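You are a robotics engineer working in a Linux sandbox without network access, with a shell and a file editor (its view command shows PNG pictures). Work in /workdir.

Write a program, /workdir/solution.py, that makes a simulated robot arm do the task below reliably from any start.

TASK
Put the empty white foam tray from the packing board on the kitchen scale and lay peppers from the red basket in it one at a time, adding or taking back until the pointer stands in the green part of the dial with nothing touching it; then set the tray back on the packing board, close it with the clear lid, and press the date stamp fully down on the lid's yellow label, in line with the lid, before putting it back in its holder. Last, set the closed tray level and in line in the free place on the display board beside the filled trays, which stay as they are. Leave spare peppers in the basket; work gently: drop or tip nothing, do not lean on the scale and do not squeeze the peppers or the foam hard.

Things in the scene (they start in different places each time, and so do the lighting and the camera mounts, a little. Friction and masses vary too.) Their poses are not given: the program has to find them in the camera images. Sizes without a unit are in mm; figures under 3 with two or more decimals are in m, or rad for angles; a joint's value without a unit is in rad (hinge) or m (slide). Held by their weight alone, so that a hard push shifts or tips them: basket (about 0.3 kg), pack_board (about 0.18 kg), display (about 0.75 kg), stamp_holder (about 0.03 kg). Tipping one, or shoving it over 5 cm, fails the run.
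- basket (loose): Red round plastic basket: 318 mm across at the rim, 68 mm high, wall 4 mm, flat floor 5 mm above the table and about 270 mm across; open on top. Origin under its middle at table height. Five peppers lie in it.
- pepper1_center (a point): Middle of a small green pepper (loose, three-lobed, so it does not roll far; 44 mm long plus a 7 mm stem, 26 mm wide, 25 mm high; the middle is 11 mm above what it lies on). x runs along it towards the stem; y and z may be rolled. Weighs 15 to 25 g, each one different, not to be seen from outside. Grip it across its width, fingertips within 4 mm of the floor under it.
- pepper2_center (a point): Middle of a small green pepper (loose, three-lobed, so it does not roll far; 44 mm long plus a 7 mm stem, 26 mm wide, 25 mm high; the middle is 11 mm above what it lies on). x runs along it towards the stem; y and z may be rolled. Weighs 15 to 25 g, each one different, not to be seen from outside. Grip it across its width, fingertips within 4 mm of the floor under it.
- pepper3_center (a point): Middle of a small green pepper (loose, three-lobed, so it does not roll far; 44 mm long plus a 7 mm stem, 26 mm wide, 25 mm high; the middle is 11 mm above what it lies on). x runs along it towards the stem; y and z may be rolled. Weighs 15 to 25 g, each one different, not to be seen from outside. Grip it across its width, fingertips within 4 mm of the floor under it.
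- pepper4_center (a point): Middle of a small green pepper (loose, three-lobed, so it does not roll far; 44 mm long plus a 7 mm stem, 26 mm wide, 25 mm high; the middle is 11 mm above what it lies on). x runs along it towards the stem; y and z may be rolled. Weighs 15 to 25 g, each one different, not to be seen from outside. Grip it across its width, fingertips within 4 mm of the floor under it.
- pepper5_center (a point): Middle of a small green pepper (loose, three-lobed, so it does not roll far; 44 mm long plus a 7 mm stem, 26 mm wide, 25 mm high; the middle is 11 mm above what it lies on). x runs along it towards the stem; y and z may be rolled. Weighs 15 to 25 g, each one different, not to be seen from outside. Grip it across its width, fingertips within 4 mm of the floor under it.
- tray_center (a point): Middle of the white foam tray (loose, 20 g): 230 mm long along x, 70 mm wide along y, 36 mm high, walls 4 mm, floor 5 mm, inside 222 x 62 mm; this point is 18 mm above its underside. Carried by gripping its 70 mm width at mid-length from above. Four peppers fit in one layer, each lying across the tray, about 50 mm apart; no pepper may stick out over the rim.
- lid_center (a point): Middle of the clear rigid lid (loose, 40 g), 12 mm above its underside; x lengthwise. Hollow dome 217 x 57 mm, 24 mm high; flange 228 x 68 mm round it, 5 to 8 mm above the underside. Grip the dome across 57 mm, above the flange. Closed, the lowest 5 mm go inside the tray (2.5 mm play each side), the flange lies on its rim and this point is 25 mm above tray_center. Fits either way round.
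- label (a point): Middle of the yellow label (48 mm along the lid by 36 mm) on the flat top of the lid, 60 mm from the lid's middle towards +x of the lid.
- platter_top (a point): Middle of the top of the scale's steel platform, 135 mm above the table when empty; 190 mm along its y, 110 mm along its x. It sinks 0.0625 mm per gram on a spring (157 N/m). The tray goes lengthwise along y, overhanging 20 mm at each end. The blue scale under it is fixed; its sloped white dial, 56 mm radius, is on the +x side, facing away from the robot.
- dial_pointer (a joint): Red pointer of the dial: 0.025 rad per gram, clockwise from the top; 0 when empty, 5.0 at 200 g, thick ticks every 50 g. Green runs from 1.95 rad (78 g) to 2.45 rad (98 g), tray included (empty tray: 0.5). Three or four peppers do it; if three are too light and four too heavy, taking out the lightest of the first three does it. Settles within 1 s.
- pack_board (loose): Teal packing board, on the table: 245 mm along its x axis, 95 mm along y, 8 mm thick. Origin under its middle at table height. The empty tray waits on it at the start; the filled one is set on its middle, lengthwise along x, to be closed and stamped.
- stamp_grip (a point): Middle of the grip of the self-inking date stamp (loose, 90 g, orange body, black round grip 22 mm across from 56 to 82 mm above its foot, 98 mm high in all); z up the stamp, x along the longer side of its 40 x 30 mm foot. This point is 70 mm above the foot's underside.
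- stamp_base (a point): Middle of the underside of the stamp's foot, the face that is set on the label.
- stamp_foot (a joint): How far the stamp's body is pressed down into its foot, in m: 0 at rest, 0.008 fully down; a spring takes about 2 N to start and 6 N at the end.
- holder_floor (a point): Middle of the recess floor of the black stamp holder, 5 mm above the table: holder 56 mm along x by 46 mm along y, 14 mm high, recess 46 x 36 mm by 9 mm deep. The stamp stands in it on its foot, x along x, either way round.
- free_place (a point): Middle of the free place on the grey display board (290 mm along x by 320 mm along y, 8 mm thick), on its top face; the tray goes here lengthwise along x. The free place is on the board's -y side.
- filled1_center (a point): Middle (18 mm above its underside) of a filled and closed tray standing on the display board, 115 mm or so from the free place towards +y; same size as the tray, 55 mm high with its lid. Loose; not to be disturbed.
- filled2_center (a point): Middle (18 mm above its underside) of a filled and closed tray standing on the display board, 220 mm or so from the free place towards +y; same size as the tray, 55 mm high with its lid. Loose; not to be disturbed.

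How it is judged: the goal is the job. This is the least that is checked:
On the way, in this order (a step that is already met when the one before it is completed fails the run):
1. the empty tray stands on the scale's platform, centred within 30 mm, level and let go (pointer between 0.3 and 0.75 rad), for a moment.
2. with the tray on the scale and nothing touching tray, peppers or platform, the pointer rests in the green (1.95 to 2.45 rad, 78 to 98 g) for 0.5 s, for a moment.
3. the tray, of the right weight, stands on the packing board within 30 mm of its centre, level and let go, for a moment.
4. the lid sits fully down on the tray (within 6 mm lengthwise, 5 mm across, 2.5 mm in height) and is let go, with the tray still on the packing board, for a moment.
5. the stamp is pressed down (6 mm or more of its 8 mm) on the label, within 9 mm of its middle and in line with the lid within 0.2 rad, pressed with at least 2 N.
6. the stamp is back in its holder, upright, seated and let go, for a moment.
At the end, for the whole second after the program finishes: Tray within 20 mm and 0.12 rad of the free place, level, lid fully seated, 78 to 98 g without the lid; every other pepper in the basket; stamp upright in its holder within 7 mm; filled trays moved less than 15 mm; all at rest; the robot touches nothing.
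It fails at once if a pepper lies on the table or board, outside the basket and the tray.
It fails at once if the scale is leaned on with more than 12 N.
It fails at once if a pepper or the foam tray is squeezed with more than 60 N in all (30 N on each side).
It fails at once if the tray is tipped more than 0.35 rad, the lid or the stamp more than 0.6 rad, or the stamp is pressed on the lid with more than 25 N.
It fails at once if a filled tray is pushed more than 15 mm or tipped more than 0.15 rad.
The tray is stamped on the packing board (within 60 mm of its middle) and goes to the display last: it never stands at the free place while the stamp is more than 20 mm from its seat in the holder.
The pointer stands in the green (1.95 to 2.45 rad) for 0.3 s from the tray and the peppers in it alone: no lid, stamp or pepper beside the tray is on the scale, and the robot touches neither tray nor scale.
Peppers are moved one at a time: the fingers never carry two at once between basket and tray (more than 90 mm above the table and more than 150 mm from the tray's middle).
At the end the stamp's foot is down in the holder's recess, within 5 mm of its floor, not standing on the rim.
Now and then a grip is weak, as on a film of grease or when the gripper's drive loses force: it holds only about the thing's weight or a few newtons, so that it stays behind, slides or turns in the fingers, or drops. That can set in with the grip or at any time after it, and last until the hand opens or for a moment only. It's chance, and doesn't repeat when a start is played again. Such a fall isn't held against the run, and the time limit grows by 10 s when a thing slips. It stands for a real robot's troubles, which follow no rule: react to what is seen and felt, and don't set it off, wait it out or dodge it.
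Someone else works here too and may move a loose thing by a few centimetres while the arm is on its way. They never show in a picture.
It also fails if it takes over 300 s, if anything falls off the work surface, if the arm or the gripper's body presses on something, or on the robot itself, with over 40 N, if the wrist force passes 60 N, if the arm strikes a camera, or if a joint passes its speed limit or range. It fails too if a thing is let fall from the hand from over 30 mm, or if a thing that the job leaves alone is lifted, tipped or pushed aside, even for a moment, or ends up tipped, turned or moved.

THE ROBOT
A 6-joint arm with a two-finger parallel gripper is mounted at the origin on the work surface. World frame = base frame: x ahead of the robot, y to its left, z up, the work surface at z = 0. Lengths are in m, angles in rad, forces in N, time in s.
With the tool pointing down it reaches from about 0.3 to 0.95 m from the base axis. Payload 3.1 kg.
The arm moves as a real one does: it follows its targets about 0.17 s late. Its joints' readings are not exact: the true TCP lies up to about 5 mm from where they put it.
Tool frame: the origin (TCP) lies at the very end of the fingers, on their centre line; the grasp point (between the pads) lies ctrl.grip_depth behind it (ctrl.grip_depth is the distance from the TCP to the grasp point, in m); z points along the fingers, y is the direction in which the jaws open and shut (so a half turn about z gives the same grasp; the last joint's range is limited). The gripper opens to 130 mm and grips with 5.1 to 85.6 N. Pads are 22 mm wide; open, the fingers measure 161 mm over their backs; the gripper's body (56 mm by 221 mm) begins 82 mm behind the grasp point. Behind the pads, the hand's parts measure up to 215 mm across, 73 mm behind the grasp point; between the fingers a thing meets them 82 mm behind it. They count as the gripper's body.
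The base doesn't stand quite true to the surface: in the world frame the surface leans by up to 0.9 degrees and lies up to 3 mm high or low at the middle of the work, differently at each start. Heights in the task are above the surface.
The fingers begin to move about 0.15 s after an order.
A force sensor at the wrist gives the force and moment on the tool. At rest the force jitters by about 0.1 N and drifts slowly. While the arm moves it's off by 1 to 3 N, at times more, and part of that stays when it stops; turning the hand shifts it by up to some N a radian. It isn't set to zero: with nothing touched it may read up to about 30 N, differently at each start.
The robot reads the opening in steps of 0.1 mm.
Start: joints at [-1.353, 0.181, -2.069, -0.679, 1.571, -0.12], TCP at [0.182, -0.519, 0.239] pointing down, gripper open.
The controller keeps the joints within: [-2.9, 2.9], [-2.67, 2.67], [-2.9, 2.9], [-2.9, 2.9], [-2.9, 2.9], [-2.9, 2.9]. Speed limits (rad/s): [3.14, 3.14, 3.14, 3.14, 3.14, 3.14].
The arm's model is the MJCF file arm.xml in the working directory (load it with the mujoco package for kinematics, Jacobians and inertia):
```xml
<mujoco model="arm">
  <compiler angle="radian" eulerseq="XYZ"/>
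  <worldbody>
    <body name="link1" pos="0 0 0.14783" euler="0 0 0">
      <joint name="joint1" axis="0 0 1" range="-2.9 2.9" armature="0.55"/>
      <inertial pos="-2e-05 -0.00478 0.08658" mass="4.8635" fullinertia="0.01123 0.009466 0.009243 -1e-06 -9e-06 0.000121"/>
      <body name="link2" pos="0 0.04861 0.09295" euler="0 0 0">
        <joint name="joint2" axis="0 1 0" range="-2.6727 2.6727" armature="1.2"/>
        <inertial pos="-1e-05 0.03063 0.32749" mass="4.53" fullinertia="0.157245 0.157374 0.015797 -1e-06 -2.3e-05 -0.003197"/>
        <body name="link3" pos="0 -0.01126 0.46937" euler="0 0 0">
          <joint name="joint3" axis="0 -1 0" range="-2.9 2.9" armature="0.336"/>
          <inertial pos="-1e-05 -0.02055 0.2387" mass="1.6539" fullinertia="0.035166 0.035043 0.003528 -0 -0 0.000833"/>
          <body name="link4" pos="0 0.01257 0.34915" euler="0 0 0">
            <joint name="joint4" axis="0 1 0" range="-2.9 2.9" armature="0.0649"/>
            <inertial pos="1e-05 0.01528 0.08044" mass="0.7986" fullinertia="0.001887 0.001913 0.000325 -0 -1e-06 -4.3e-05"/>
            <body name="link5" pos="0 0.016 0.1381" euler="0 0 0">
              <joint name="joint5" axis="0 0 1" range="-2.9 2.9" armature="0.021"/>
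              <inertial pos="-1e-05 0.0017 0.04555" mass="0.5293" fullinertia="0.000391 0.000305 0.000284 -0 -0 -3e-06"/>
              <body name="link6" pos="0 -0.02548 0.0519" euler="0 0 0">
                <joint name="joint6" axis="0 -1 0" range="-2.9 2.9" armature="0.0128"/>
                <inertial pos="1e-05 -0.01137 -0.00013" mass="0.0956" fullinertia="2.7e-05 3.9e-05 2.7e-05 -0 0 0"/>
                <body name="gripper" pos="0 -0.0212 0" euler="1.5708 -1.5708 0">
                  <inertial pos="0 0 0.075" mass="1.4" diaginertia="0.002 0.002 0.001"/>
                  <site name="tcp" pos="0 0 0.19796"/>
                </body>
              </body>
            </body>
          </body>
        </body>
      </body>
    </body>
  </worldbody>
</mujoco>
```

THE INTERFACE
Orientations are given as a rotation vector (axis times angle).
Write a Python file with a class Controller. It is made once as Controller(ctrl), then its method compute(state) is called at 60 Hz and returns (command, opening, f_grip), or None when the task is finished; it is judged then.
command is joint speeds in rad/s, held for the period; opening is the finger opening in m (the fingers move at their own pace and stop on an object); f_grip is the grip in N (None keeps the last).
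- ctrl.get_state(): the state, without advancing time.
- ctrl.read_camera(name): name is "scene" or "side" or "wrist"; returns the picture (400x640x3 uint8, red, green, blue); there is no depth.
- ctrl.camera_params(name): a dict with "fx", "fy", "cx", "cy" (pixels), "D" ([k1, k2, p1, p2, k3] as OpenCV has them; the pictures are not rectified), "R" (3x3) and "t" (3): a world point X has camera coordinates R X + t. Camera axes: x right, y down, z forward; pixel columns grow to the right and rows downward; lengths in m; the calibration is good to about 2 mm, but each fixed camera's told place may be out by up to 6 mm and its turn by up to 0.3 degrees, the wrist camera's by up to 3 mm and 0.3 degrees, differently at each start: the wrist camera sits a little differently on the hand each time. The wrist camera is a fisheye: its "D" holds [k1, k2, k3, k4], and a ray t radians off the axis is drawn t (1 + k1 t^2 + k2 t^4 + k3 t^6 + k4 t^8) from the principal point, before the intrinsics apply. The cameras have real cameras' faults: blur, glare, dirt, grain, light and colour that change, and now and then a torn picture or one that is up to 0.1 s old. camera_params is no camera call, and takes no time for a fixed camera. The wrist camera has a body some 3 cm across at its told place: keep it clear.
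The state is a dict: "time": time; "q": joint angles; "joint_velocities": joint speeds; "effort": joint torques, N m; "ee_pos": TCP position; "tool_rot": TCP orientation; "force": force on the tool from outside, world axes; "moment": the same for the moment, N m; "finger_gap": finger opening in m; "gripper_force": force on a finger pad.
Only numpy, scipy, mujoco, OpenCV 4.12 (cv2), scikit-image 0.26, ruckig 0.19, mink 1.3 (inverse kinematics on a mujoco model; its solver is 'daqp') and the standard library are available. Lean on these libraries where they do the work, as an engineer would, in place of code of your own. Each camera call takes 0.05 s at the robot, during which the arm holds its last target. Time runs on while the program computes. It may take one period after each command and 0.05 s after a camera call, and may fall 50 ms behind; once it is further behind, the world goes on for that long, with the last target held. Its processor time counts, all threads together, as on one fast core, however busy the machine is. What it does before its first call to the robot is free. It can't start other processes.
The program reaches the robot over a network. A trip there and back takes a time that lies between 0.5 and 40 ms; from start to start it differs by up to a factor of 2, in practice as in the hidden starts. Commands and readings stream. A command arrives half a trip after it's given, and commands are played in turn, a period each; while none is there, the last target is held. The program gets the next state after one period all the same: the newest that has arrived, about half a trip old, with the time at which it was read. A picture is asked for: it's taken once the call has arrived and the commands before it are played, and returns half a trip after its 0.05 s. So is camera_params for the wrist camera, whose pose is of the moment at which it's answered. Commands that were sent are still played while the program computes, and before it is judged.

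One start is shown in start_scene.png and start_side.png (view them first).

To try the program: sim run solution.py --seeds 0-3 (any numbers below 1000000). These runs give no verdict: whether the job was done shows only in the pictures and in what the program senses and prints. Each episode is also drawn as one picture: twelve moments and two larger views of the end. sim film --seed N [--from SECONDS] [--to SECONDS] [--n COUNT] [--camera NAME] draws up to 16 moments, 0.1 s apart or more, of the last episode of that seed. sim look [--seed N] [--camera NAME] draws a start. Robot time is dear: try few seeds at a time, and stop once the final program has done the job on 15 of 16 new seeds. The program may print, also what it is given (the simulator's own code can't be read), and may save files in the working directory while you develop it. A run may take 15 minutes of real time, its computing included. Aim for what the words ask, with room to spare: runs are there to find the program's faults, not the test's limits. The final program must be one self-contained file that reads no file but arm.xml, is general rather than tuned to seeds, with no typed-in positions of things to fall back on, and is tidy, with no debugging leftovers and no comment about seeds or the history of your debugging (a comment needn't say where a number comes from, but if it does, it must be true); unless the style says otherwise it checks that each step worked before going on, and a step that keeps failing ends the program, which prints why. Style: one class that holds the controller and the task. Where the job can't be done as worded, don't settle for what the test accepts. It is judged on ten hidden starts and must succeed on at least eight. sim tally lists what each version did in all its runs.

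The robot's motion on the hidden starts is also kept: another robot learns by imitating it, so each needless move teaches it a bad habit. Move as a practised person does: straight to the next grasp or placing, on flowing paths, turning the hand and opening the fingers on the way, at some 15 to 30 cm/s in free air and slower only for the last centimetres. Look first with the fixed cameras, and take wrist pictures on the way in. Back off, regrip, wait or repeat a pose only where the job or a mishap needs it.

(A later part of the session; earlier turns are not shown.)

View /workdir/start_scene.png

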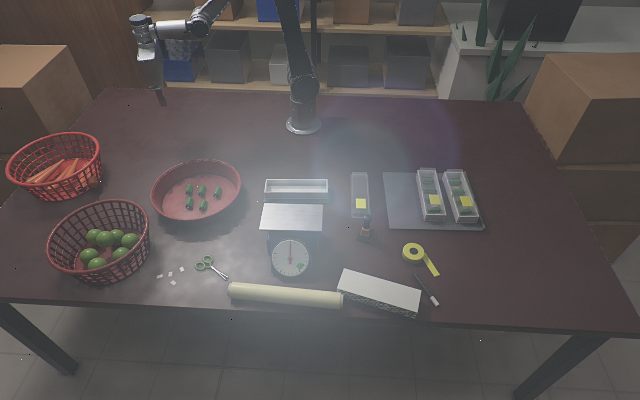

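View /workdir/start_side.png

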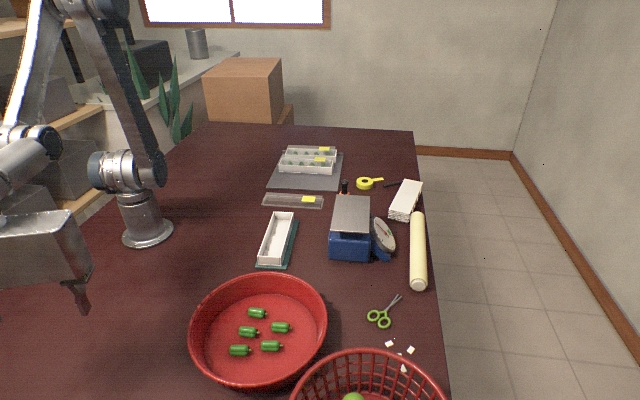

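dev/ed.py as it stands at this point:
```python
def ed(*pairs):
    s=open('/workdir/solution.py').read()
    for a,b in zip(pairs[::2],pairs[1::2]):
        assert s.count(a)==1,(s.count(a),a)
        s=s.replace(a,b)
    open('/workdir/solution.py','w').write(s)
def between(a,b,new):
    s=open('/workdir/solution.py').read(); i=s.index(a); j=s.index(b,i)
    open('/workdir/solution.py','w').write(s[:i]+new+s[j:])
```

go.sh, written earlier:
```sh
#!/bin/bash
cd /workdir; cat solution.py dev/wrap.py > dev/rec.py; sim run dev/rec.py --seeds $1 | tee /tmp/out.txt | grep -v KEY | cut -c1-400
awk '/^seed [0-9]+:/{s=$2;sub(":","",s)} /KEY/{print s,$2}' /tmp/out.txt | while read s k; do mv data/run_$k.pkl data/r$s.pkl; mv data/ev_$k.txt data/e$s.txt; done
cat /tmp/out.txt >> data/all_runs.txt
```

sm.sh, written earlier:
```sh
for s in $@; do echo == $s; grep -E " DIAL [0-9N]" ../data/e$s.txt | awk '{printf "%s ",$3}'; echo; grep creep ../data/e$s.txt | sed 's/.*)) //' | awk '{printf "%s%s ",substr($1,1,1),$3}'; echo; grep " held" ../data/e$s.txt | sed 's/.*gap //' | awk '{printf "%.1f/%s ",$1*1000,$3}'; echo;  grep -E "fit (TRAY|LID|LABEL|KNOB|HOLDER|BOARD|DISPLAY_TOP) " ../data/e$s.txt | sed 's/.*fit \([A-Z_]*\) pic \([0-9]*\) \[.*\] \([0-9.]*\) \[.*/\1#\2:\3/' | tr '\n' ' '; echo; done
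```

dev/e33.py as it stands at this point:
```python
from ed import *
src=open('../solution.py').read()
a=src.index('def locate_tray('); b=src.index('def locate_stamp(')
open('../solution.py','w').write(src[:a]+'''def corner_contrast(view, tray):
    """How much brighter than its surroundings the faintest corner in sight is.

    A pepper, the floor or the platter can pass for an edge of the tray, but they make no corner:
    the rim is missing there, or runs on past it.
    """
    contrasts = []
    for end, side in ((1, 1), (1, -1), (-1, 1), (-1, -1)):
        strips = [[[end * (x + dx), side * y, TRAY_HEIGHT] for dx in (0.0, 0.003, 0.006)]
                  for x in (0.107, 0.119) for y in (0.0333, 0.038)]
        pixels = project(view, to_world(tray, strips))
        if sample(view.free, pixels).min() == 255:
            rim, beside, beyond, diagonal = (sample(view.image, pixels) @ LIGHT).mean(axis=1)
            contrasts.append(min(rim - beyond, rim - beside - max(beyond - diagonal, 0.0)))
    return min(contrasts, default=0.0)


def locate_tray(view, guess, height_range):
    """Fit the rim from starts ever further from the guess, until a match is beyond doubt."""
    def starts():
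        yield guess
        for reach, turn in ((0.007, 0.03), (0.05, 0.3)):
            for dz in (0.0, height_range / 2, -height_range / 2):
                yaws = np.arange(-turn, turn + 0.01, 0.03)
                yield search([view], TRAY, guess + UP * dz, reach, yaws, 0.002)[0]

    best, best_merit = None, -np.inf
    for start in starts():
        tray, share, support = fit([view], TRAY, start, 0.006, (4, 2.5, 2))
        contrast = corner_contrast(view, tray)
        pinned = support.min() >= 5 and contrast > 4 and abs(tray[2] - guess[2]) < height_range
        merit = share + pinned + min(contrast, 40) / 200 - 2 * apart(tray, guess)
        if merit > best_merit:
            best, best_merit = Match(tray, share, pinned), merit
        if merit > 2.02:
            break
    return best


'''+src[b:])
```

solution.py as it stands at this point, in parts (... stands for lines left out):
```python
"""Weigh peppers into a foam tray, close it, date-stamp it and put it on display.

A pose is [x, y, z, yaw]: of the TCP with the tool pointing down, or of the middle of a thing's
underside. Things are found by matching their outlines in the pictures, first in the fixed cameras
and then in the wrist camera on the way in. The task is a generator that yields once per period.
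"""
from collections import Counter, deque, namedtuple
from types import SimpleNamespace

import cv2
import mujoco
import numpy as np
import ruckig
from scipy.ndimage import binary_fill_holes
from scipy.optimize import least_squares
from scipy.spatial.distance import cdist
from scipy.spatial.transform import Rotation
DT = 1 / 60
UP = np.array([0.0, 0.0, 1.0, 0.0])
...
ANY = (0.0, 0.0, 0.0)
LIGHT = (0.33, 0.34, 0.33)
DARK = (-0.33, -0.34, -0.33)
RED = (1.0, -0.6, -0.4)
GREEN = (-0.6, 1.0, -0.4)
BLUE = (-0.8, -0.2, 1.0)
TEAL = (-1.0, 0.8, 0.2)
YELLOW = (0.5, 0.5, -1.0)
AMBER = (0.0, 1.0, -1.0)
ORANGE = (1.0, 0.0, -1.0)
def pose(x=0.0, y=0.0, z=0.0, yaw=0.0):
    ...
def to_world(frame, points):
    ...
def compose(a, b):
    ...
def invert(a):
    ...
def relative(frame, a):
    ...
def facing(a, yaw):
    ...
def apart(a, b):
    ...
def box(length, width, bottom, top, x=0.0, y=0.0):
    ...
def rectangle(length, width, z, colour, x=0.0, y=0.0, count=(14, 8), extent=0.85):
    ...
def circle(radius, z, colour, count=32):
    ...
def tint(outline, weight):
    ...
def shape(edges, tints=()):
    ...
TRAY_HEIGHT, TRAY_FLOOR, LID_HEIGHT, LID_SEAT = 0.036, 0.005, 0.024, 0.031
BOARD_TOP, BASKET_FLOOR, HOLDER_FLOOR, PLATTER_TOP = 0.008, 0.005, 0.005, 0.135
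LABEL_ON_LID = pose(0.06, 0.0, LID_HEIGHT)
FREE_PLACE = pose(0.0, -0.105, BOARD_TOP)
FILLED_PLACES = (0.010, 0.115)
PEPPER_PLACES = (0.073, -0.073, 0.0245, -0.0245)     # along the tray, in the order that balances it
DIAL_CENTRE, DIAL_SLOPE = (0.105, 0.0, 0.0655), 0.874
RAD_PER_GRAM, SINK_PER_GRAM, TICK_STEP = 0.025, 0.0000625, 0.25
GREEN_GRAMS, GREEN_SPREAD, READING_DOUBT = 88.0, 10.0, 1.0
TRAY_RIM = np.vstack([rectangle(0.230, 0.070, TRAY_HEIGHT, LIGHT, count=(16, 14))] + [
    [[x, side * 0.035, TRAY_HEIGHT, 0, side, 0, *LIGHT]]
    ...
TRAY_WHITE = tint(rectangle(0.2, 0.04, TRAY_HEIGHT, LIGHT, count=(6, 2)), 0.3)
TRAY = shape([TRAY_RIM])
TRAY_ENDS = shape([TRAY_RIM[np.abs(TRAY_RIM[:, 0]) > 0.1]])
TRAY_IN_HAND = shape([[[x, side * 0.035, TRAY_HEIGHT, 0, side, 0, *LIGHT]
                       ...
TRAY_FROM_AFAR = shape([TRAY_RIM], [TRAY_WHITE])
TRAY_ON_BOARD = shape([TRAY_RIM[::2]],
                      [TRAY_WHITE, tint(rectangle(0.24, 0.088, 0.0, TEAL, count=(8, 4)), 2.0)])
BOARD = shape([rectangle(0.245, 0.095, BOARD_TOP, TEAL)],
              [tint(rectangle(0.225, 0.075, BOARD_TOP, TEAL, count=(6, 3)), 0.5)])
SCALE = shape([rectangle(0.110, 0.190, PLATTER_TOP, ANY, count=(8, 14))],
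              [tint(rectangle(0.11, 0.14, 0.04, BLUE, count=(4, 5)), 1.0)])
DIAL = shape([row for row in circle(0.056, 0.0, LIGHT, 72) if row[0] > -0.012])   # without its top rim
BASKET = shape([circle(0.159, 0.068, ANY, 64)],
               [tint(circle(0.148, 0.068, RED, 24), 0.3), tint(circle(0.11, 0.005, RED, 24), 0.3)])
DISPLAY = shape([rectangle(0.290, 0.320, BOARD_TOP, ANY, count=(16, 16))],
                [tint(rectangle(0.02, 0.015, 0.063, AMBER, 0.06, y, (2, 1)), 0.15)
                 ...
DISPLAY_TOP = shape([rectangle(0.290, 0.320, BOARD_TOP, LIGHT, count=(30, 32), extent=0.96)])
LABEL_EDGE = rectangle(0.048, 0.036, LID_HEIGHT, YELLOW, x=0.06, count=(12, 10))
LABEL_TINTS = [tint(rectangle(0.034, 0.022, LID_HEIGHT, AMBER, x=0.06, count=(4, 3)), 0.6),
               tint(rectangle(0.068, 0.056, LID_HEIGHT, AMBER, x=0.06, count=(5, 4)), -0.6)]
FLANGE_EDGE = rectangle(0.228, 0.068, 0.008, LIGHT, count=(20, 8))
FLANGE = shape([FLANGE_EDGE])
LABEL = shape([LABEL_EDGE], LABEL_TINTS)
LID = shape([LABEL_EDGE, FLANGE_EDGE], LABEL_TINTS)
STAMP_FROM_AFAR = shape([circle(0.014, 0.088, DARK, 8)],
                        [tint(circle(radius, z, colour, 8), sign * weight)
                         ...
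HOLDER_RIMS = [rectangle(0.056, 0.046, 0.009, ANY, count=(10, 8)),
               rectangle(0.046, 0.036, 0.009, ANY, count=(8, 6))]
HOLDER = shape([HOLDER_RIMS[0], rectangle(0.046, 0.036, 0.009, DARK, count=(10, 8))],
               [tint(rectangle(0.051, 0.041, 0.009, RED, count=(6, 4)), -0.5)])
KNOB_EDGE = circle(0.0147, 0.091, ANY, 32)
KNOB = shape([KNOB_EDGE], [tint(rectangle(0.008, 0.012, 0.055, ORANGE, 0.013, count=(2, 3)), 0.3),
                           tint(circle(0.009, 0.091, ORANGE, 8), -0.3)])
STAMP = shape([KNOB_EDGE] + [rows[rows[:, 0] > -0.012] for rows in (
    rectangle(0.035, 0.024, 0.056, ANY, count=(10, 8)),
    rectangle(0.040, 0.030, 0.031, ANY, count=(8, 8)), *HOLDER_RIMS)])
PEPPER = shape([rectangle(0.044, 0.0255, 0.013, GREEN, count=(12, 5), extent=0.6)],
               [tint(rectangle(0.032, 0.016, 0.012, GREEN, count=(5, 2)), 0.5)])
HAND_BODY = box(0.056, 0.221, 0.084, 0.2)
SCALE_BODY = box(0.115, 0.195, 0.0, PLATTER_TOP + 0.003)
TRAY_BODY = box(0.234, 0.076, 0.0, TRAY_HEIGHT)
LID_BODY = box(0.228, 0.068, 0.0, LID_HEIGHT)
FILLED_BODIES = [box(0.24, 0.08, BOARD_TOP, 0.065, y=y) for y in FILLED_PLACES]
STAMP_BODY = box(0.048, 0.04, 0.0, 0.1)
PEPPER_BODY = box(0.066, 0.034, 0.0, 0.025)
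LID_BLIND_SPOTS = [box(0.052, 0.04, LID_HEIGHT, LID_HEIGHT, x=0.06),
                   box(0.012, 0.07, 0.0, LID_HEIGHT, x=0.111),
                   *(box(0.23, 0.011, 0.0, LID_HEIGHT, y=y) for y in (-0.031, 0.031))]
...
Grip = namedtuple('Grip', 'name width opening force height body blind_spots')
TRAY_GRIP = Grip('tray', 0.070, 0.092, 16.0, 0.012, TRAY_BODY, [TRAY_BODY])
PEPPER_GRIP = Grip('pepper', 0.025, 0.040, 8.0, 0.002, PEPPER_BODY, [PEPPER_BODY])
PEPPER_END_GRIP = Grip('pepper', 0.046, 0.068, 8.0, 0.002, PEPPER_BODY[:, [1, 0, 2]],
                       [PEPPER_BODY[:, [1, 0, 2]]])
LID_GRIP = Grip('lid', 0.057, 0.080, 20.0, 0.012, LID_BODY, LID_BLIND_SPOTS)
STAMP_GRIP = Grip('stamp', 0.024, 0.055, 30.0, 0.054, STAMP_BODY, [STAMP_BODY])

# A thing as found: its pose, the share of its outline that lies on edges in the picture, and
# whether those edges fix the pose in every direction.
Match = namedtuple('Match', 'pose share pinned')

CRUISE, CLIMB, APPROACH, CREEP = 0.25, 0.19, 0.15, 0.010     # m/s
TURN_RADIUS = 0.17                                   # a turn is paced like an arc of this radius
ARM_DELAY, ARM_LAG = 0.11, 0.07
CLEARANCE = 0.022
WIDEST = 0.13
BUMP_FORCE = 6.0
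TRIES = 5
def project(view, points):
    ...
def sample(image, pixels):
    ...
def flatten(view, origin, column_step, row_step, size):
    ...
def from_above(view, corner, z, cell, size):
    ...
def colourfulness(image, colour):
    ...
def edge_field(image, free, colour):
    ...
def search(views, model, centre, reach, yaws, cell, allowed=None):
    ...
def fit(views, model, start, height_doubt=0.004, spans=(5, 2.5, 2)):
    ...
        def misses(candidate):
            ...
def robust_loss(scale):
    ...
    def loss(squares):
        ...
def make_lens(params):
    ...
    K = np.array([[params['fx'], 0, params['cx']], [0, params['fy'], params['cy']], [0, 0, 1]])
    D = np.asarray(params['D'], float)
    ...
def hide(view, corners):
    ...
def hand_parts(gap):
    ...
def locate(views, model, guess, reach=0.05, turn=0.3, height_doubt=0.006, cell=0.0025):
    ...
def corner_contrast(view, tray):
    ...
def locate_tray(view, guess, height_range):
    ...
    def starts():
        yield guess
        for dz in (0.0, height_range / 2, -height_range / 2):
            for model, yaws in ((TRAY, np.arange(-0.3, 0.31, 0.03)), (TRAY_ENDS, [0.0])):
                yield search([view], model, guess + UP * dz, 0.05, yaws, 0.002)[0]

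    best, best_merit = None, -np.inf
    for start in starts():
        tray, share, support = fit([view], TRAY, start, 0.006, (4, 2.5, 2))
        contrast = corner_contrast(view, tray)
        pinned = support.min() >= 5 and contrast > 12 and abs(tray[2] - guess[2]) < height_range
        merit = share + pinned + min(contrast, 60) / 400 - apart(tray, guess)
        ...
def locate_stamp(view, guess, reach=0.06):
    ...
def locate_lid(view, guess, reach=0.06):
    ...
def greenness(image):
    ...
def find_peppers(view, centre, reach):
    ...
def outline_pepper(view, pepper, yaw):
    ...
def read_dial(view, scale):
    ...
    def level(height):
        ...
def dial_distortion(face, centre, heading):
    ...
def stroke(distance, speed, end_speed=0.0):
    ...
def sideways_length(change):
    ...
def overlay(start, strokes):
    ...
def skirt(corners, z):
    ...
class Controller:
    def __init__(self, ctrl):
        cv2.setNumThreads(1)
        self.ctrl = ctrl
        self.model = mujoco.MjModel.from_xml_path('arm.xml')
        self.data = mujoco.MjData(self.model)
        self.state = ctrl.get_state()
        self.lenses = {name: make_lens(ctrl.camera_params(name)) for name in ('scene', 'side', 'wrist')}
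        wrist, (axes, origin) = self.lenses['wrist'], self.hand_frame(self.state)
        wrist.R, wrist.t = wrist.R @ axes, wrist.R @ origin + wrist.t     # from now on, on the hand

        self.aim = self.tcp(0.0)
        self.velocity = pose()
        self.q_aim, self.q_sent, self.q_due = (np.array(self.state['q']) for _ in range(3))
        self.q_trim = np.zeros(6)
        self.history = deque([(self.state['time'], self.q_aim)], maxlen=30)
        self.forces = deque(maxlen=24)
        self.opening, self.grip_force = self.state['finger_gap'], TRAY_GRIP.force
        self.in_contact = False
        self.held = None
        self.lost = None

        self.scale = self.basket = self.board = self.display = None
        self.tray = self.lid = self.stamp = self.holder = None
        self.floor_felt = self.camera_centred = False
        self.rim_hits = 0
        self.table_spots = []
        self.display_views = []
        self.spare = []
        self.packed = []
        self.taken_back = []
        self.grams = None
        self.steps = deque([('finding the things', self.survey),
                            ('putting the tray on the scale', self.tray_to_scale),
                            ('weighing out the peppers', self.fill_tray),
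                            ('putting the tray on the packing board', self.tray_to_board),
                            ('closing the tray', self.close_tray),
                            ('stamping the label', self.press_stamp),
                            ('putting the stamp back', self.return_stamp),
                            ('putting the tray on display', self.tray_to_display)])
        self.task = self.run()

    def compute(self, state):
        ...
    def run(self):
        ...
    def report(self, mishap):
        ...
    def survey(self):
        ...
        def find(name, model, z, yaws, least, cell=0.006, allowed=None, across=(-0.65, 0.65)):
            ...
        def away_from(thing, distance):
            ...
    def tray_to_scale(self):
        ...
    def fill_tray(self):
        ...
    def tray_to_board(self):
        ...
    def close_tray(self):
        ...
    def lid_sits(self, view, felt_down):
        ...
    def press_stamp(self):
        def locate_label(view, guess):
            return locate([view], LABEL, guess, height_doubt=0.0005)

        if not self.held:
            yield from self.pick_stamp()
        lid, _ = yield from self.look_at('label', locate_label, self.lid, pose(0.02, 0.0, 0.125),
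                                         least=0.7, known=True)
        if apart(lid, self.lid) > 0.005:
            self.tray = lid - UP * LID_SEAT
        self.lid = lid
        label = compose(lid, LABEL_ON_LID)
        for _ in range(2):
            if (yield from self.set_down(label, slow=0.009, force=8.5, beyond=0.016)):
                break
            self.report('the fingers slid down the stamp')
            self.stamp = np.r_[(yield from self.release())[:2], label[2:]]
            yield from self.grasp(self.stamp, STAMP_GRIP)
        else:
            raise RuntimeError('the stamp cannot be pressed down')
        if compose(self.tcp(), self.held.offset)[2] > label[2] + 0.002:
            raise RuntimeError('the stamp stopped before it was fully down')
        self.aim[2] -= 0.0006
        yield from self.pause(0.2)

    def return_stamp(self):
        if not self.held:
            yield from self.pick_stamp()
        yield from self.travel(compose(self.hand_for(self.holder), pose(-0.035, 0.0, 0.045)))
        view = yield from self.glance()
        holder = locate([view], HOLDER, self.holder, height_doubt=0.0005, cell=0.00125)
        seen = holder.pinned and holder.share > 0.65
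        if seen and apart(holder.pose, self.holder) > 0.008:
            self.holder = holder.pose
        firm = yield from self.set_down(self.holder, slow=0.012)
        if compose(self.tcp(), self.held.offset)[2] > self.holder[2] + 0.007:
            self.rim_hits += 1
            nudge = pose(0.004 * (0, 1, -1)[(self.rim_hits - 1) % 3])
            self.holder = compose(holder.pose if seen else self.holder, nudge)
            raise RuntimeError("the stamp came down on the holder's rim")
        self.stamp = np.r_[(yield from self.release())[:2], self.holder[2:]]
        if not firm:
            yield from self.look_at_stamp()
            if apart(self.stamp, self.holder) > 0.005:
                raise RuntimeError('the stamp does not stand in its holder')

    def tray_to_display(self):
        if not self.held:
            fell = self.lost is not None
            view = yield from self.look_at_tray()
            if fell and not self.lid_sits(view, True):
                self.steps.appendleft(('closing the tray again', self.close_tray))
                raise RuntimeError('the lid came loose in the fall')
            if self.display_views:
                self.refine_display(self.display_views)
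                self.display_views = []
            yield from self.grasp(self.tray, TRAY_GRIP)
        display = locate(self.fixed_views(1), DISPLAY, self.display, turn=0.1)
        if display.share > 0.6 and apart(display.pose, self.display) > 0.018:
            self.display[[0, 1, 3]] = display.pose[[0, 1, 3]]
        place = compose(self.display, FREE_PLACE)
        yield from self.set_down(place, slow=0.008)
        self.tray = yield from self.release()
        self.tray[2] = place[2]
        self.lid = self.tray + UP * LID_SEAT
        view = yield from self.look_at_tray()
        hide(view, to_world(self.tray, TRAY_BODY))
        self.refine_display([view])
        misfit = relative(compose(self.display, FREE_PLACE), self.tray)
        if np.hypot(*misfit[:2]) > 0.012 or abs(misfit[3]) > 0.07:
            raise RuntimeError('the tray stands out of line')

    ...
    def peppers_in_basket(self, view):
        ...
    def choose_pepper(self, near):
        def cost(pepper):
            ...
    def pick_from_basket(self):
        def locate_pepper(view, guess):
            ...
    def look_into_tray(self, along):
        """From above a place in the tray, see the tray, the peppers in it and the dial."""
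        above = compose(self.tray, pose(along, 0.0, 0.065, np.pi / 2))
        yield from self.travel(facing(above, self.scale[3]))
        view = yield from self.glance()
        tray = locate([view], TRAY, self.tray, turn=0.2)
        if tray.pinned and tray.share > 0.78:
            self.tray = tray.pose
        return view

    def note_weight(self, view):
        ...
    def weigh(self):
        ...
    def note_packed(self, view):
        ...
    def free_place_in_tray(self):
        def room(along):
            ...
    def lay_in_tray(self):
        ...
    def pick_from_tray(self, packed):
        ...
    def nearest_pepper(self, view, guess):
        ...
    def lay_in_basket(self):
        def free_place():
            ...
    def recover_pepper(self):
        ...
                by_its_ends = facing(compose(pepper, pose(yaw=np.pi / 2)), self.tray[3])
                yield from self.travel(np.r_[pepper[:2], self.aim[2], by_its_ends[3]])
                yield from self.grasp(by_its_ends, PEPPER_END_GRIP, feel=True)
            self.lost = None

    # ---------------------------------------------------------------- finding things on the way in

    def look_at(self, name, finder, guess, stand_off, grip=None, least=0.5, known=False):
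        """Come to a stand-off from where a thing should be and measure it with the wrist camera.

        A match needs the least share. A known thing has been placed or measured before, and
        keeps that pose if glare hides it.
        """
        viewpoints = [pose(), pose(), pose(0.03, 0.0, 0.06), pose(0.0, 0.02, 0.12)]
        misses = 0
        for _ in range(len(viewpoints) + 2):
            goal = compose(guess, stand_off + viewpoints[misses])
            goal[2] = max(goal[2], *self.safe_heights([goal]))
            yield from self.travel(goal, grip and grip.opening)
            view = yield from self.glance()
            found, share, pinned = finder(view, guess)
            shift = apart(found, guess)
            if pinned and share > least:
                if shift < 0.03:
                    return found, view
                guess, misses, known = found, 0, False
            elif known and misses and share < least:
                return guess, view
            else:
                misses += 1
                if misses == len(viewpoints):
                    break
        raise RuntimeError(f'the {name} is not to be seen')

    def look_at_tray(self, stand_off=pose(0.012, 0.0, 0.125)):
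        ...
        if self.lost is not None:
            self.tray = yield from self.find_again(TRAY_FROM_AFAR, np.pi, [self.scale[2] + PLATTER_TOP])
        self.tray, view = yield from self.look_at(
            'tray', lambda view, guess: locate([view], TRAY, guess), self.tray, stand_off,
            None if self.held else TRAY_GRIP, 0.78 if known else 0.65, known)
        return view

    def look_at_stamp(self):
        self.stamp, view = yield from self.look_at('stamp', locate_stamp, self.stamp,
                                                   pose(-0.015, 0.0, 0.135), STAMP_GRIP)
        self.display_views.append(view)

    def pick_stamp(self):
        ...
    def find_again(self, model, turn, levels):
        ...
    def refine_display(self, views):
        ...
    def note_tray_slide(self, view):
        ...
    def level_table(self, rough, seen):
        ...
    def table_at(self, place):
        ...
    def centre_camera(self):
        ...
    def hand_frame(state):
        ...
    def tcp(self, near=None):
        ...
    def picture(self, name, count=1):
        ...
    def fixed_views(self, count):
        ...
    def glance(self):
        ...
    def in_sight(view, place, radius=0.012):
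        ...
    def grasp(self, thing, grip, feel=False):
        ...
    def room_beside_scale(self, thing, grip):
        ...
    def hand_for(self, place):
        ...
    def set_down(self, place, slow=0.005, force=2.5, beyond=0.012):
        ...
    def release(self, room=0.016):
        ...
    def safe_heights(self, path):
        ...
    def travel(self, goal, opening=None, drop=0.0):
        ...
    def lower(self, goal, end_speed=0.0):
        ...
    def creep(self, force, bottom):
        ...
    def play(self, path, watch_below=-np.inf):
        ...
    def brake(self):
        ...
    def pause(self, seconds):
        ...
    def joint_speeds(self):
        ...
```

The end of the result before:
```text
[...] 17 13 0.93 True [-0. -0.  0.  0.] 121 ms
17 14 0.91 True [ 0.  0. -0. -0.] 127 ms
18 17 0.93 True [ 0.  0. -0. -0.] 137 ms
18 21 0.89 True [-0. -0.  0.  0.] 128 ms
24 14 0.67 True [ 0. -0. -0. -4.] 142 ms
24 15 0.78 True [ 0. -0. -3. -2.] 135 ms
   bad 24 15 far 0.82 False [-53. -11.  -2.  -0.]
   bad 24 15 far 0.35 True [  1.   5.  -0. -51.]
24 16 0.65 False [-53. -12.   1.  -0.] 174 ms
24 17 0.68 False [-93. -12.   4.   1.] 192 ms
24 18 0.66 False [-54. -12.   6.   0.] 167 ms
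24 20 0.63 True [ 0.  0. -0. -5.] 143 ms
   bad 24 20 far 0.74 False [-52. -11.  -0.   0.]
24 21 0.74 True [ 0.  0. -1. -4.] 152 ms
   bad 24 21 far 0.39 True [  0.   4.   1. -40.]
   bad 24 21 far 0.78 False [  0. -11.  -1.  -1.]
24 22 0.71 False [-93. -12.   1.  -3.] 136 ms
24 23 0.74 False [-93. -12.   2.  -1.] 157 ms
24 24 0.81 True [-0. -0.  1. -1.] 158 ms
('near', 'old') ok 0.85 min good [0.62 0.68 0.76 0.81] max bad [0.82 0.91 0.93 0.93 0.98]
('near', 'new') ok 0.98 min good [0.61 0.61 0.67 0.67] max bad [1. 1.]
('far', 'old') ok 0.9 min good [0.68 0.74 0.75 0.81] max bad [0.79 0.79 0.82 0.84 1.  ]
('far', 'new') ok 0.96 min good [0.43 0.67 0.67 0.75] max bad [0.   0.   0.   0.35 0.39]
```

```bash
cd /workdir/dev; cat > e35.py <<'E'
from ed import *
src=open('../solution.py').read()
a=src.index('    def look_at(self'); b=src.index('    def look_at_stamp(')
open('../solution.py','w').write(src[:a]+'''    def look_at(self, name, finder, guess, stand_off, grip=None, least=0.5, trust_after=None):
        """Come to a stand-off from where a thing should be and measure it with the wrist camera.

        A match needs the least share. A thing that has been placed or measured before keeps that
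        pose if glare hides it trust_after times.
        """
        viewpoints = [pose(), pose(), pose(0.03, 0.0, 0.06), pose(-0.04, 0.02, 0.12)]
        misses = 0
        for _ in range(2 * len(viewpoints)):
            goal = compose(guess, stand_off + viewpoints[misses])
            goal[2] = max(goal[2], *self.safe_heights([goal]))
            yield from self.travel(goal, grip and grip.opening)
            view = yield from self.glance()
            found, share, pinned = finder(view, guess)
            if pinned and share > least:
                if apart(found, guess) < 0.03:
                    return found, view
                guess, misses, trust_after = found, 0, None
                continue
            misses += 1
            if misses == trust_after:
                self.report(f'the {name} is hard to see, going by where it was left')
                return guess, view
            if misses == len(viewpoints):
                break
        raise RuntimeError(f'the {name} is not to be seen')

    def look_at_tray(self, stand_off=pose(0.012, 0.0, 0.125)):
        known = self.camera_centred and self.lost is None
        if self.lost is not None:
            self.tray = yield from self.find_again(TRAY_FROM_AFAR, np.pi, [self.scale[2] + PLATTER_TOP])
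        finder = partial(locate_tray, height_range=0.009 if known else 0.02)
        grip, trust_after = (None, 2) if self.held else (TRAY_GRIP, 4)
        self.tray, view = yield from self.look_at('tray', finder, self.tray, stand_off, grip, 0.58,
                                                  trust_after if known else None)
        return view

'''+src[b:])
ed("from types import SimpleNamespace\n","from functools import partial\nfrom types import SimpleNamespace\n")
ed("""        if tray.pinned and tray.share > 0.78:
            self.tray = tray.pose
""","""        likely = apart(tray.pose, self.tray) < 0.008 or corner_contrast(view, tray.pose) > CLEAR_CORNER
        if likely and tray.pinned and tray.share > 0.78 and abs(tray.pose[2] - self.tray[2]) < 0.009:
            self.tray = tray.pose
""")
ed("""        pinned = support.min() >= 5 and contrast > 12 and abs(tray[2] - guess[2]) < height_range
""","""        pinned = (support.min() >= 5 and contrast > CLEAR_CORNER
                  and abs(tray[2] - guess[2]) < height_range)
""")
ed("Match = namedtuple('Match', 'pose share pinned')\n","Match = namedtuple('Match', 'pose share pinned')\nCLEAR_CORNER = 12.0                                  # grey levels\n")
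ed("""            yield from self.pick_stamp()
        lid, _ = yield from self.look_at('label', locate_label, self.lid, pose(0.02, 0.0, 0.125),
                                         least=0.7, known=True)
""","""            yield from self.pick_stamp()
        seat = self.board[2] + BOARD_TOP + LID_SEAT
        self.lid[2] = np.clip(self.lid[2], seat - 0.002, seat + 0.002)
        lid, _ = yield from self.look_at('label', locate_label, self.lid, pose(0.02, 0.0, 0.125),
                                         least=0.7, trust_after=2)
""")
ed("""        if compose(self.tcp(), self.held.offset)[2] > self.holder[2] + 0.007:
            self.rim_hits += 1
            nudge = pose(0.004 * (0, 1, -1)[(self.rim_hits - 1) % 3])
            self.holder = compose(holder.pose if seen else self.holder, nudge)
            raise RuntimeError("the stamp came down on the holder's rim")
""","""        foot = compose(self.tcp(), self.held.offset)
        if foot[2] > self.holder[2] + 0.007:
            nudge = pose(0.004 * (0, 1, -1)[len(self.high_landings) % 3])
            self.high_landings.append(foot)
            self.holder = compose(holder.pose if seen else self.holder, nudge)
            # Of two landings a rim's height apart, the lower one was in the recess after all.
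            if np.ptp(self.high_landings, axis=0)[2] > 0.006:
                self.holder = min(self.high_landings, key=lambda landing: landing[2])
            raise RuntimeError("the stamp stopped above the holder's floor")
""")
ed("self.rim_hits = 0","self.high_landings = []")
ed("""        yield from self.set_down(place, slow=0.008)
        self.tray = yield from self.release()
        self.tray[2] = place[2]
""","""        yield from self.set_down(place, slow=0.008)
        self.tray = yield from self.release()
        self.tray[2] = np.clip(self.tray[2], place[2] - 0.004, place[2] + 0.002)
""")
E
python e35.py; ./go.sh 24-25; bash sm.sh 24 25
```

```text
seed 24: ran (73.21 s, 0.69 s of it while the program computed)
  peaks (forces smoothed over 0.04 s; joint_speed as a share of its limit): {'wrist_N': 12.63, 'joint_speed': 0.51}; upsets: ['lid was moved 35 mm at 4.5 s']
  printed:
    44.6 s, closing the tray: the tray is hard to see, going by where it was left
    Done: 3 peppers, 87.8 g, closed, stamped and on display.
seed 25: ran (73.28 s, 0.61 s of it while the program computed)
  peaks (forces smoothed over 0.04 s; joint_speed as a share of its limit): {'wrist_N': 13.66, 'joint_speed': 0.48}
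  printed:
    54.2 s, stamping the label: the label is hard to see, going by where it was left
    Done: 3 peppers, 81.3 g, closed, stamped and on display.
seed 24 drawn, picture: /workdir/pics/film_44_24.png
seed 25 drawn, picture: /workdir/pics/film_44_25.png
2 run
== 24
18.98 40.09 63.40 87.73 87.78 
T5.6 T3.7 T9.2 T20.4 T12.1 T5.2 
70.1/15.9 25.2/8.0 25.2/8.0 25.2/8.0 70.1/16.0 56.8/20.0 21.6/28.6 70.1/15.9 
LID#1:0.71 TRAY#2:0.35 TRAY#2:1.00 TRAY#3:1.00 TRAY#6:0.85 TRAY#6:0.87 TRAY#8:0.67 TRAY#8:0.68 TRAY#10:0.89 TRAY#10:0.89 TRAY#11:0.88 TRAY#11:0.88 TRAY#13:0.32 TRAY#13:0.66 TRAY#13:0.61 TRAY#13:0.66 TRAY#13:0.61 TRAY#13:0.68 TRAY#13:0.61 BOARD#13:0.94 BOARD#13:0.97 LID#14:0.06 LID#14:0.56 LID#14:0.54 LID#15:0.60 LID#15:0.60 LID#15:0.60 TRAY#16:0.63 TRAY#16:0.68 TRAY#16:0.68 TRAY#16:0.74 TRAY#16:0.74 TRAY#16:0.62 TRAY#16:0.62 TRAY#17:0.62 TRAY#17:0.72 TRAY#17:0.63 TRAY#17:0.76 TRAY#17:0.76 TRAY#17:0.69 TRAY#17:0.60 LABEL#17:0.95 LABEL#17:0.95 TRAY#18:0.98 LABEL#18:0.57 LABEL#18:0.57 KNOB#19:0.91 LABEL#20:0.47 LABEL#20:0.30 LABEL#21:0.85 LABEL#21:0.85 HOLDER#22:1.00 HOLDER#22:1.00 TRAY#23:0.98 DISPLAY_TOP#23:0.91 TRAY#26:1.00 DISPLAY_TOP#26:0.91 
== 25
19.53 41.03 64.54 81.44 81.34 
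T4.5 T4.6 T7.6 T17.5 T12.1 T7.7 
69.9/16.0 24.9/8.0 25.0/8.0 25.0/8.0 69.9/16.0 56.8/20.0 22.5/28.2 69.9/16.0 
LID#1:0.89 TRAY#2:1.00 TRAY#3:1.00 TRAY#6:0.96 TRAY#6:0.96 TRAY#8:0.95 TRAY#8:0.95 TRAY#10:0.94 TRAY#10:0.94 TRAY#11:0.92 TRAY#11:0.92 TRAY#13:1.00 BOARD#13:0.85 BOARD#13:0.88 LID#14:0.41 LID#14:0.81 LID#14:0.80 TRAY#15:1.00 LABEL#15:1.00 LABEL#15:1.00 TRAY#16:1.00 LABEL#16:0.68 LABEL#16:0.68 KNOB#17:0.97 LABEL#18:0.65 LABEL#18:0.65 LABEL#19:0.65 LABEL#19:0.65 HOLDER#20:0.71 HOLDER#20:0.71 TRAY#21:1.00 DISPLAY_TOP#21:1.00 TRAY#24:1.00 DISPLAY_TOP#24:0.98
```

```bash
cd /workdir/dev; python - <<'E'
from ed import *
ed("force=8.5, beyond=0.016","force=8.5, beyond=0.019")
E
python rv.py 24 "[13,16,17,18,20,21,23,26]"; grep -E "pic (13|16|17|18|21|23) | at |creep|GRASP" ../data/e24.txt | tail -48 | cut -c1-110
```

View /workdir/pics/a.png

```text
 23.14  at [ 0.6762  0.0741  0.1421 -0.0105]
 25.98 GRASP pepper [ 0.5537 -0.3567  0.0038 -0.1901]
 30.77  at [ 0.6752 -0.0227  0.1393 -0.0105]
 33.85   fit TRAY pic 13 [ 0.6723  0.0015  0.1333 -1.5844] 0.32 [ 0. 14.]
 33.85   fit TRAY pic 13 [ 0.6615  0.0504  0.1321 -1.5743] 0.66 [ 6. 19.]
 33.85   fit TRAY pic 13 [ 0.6725 -0.0026  0.1331 -1.5867] 0.61 [14. 14.]
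 33.85   fit TRAY pic 13 [ 0.6616  0.0504  0.1326 -1.5746] 0.66 [ 6. 19.]
 33.85   fit TRAY pic 13 [ 0.6725 -0.0026  0.1334 -1.5867] 0.61 [14. 14.]
 33.85   fit TRAY pic 13 [ 0.6615  0.0505  0.1315 -1.574 ] 0.68 [ 7. 19.]
 33.85   fit TRAY pic 13 [ 0.6725 -0.0027  0.1329 -1.5867] 0.61 [14. 14.]
 33.85   fit BOARD pic 13 [ 0.4588  0.0181 -0.0003 -1.4644] 0.94 [ 8. 25.]
 33.85   fit BOARD pic 13 [ 0.4588  0.018  -0.0003 -1.4639] 0.97 [ 9. 25.]
 33.85 GRASP tray [ 0.6725 -0.0026  0.1334 -1.5867]
 38.12  creep (2.5, np.float64(0.007742138815272404)) True went 3.7 err [-0.0158  0.1058 -0.7926  0.3529]
 38.42  at [ 0.4585  0.0182  0.0085 -1.4635]
 41.23 GRASP lid [ 0.3972  0.2598  0.0038 -0.0478]
 44.55   fit TRAY pic 16 [ 0.4593  0.0179  0.0085 -1.4608] 0.63 [14. 10.]
 44.55   fit TRAY pic 16 [ 0.4486  0.0168  0.0085 -1.4663] 0.68 [13.  4.]
 44.55   fit TRAY pic 16 [ 0.4595  0.0182  0.0108 -1.461 ] 0.68 [14.  9.]
 44.55   fit TRAY pic 16 [ 0.4602  0.0197  0.0212 -1.46  ] 0.74 [14. 11.]
 44.55   fit TRAY pic 16 [ 0.4602  0.0197  0.0212 -1.46  ] 0.74 [14. 11.]
 44.55   fit TRAY pic 16 [ 0.4492  0.0162  0.004  -1.4652] 0.62 [12.  4.]
 44.55   fit TRAY pic 16 [ 0.4591  0.0174  0.005  -1.4611] 0.62 [14. 11.]
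 44.63   fit TRAY pic 17 [ 0.4593  0.0179  0.0085 -1.4617] 0.62 [14. 10.]
 44.63   fit TRAY pic 17 [ 0.4486  0.0168  0.0085 -1.4677] 0.72 [13.  5.]
 44.63   fit TRAY pic 17 [ 0.4593  0.0179  0.0085 -1.4618] 0.63 [14. 10.]
 44.63   fit TRAY pic 17 [ 0.4604  0.02    0.0231 -1.462 ] 0.76 [14. 12.]
 44.63   fit TRAY pic 17 [ 0.4604  0.02    0.0231 -1.462 ] 0.76 [14. 12.]
 44.63   fit TRAY pic 17 [ 0.4491  0.0162  0.004  -1.4671] 0.69 [13.  5.]
 44.63   fit TRAY pic 17 [ 0.4591  0.0173  0.0041 -1.4618] 0.60 [14. 10.]
 44.63   fit LABEL pic 17 [ 0.4583  0.0199  0.1825 -1.4649] 0.95 [18. 24.]
 44.63   fit LABEL pic 17 [ 0.4583  0.0199  0.1825 -1.4649] 0.95 [18. 24.]
 47.13  creep (3.5, np.float64(0.040436910568350665)) True went 9.2 err [ 0.6052 -0.6915 -0.4528  0.514 ]
 47.43  at [ 0.4586  0.0177  0.0397 -1.4629]
 48.50   fit TRAY pic 18 [ 0.4595  0.018   0.0086 -1.4627] 0.98 [14. 31.]
 48.50   fit LABEL pic 18 [ 0.4586  0.0176  0.0397 -1.458 ] 0.57 [11. 14.]
 48.50   fit LABEL pic 18 [ 0.4586  0.0176  0.0397 -1.458 ] 0.57 [11. 14.]
 50.46 GRASP stamp [ 0.6165  0.2799  0.0088 -0.3144]
 54.17   fit LABEL pic 21 [ 0.4593  0.0174  0.0397 -1.4657] 0.85 [ 9. 20.]
 54.17   fit LABEL pic 21 [ 0.4593  0.0174  0.0397 -1.4658] 0.85 [ 9. 20.]
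 57.46  creep (8.5, np.float64(0.10137872550840056)) True went 20.4 err [ 0.2108 -0.6947 -0.516  -0.7738]
 62.62  creep (2.5, np.float64(0.05050750142004355)) True went 12.1 err [ 0.5275 -0.3107 -0.3813 -0.4954]
 62.92  at [ 0.6171  0.2795  0.008  -0.3162]
 65.26   fit TRAY pic 23 [ 0.4597  0.0181  0.0086 -1.4632] 0.98 [14. 31.]
 65.26   fit DISPLAY_TOP pic 23 [ 0.4713  0.5134  0.0038 -0.0351] 0.91 [22. 17.]
 65.26 GRASP tray [ 0.4597  0.0181  0.0086 -1.4632]
 70.37  creep (2.5, np.float64(0.012255827262255107)) True went 5.2 err [ 0.3511  0.0846 -0.6196 -0.1666]
 70.67  at [ 0.4677  0.4085  0.014  -0.0354]
```

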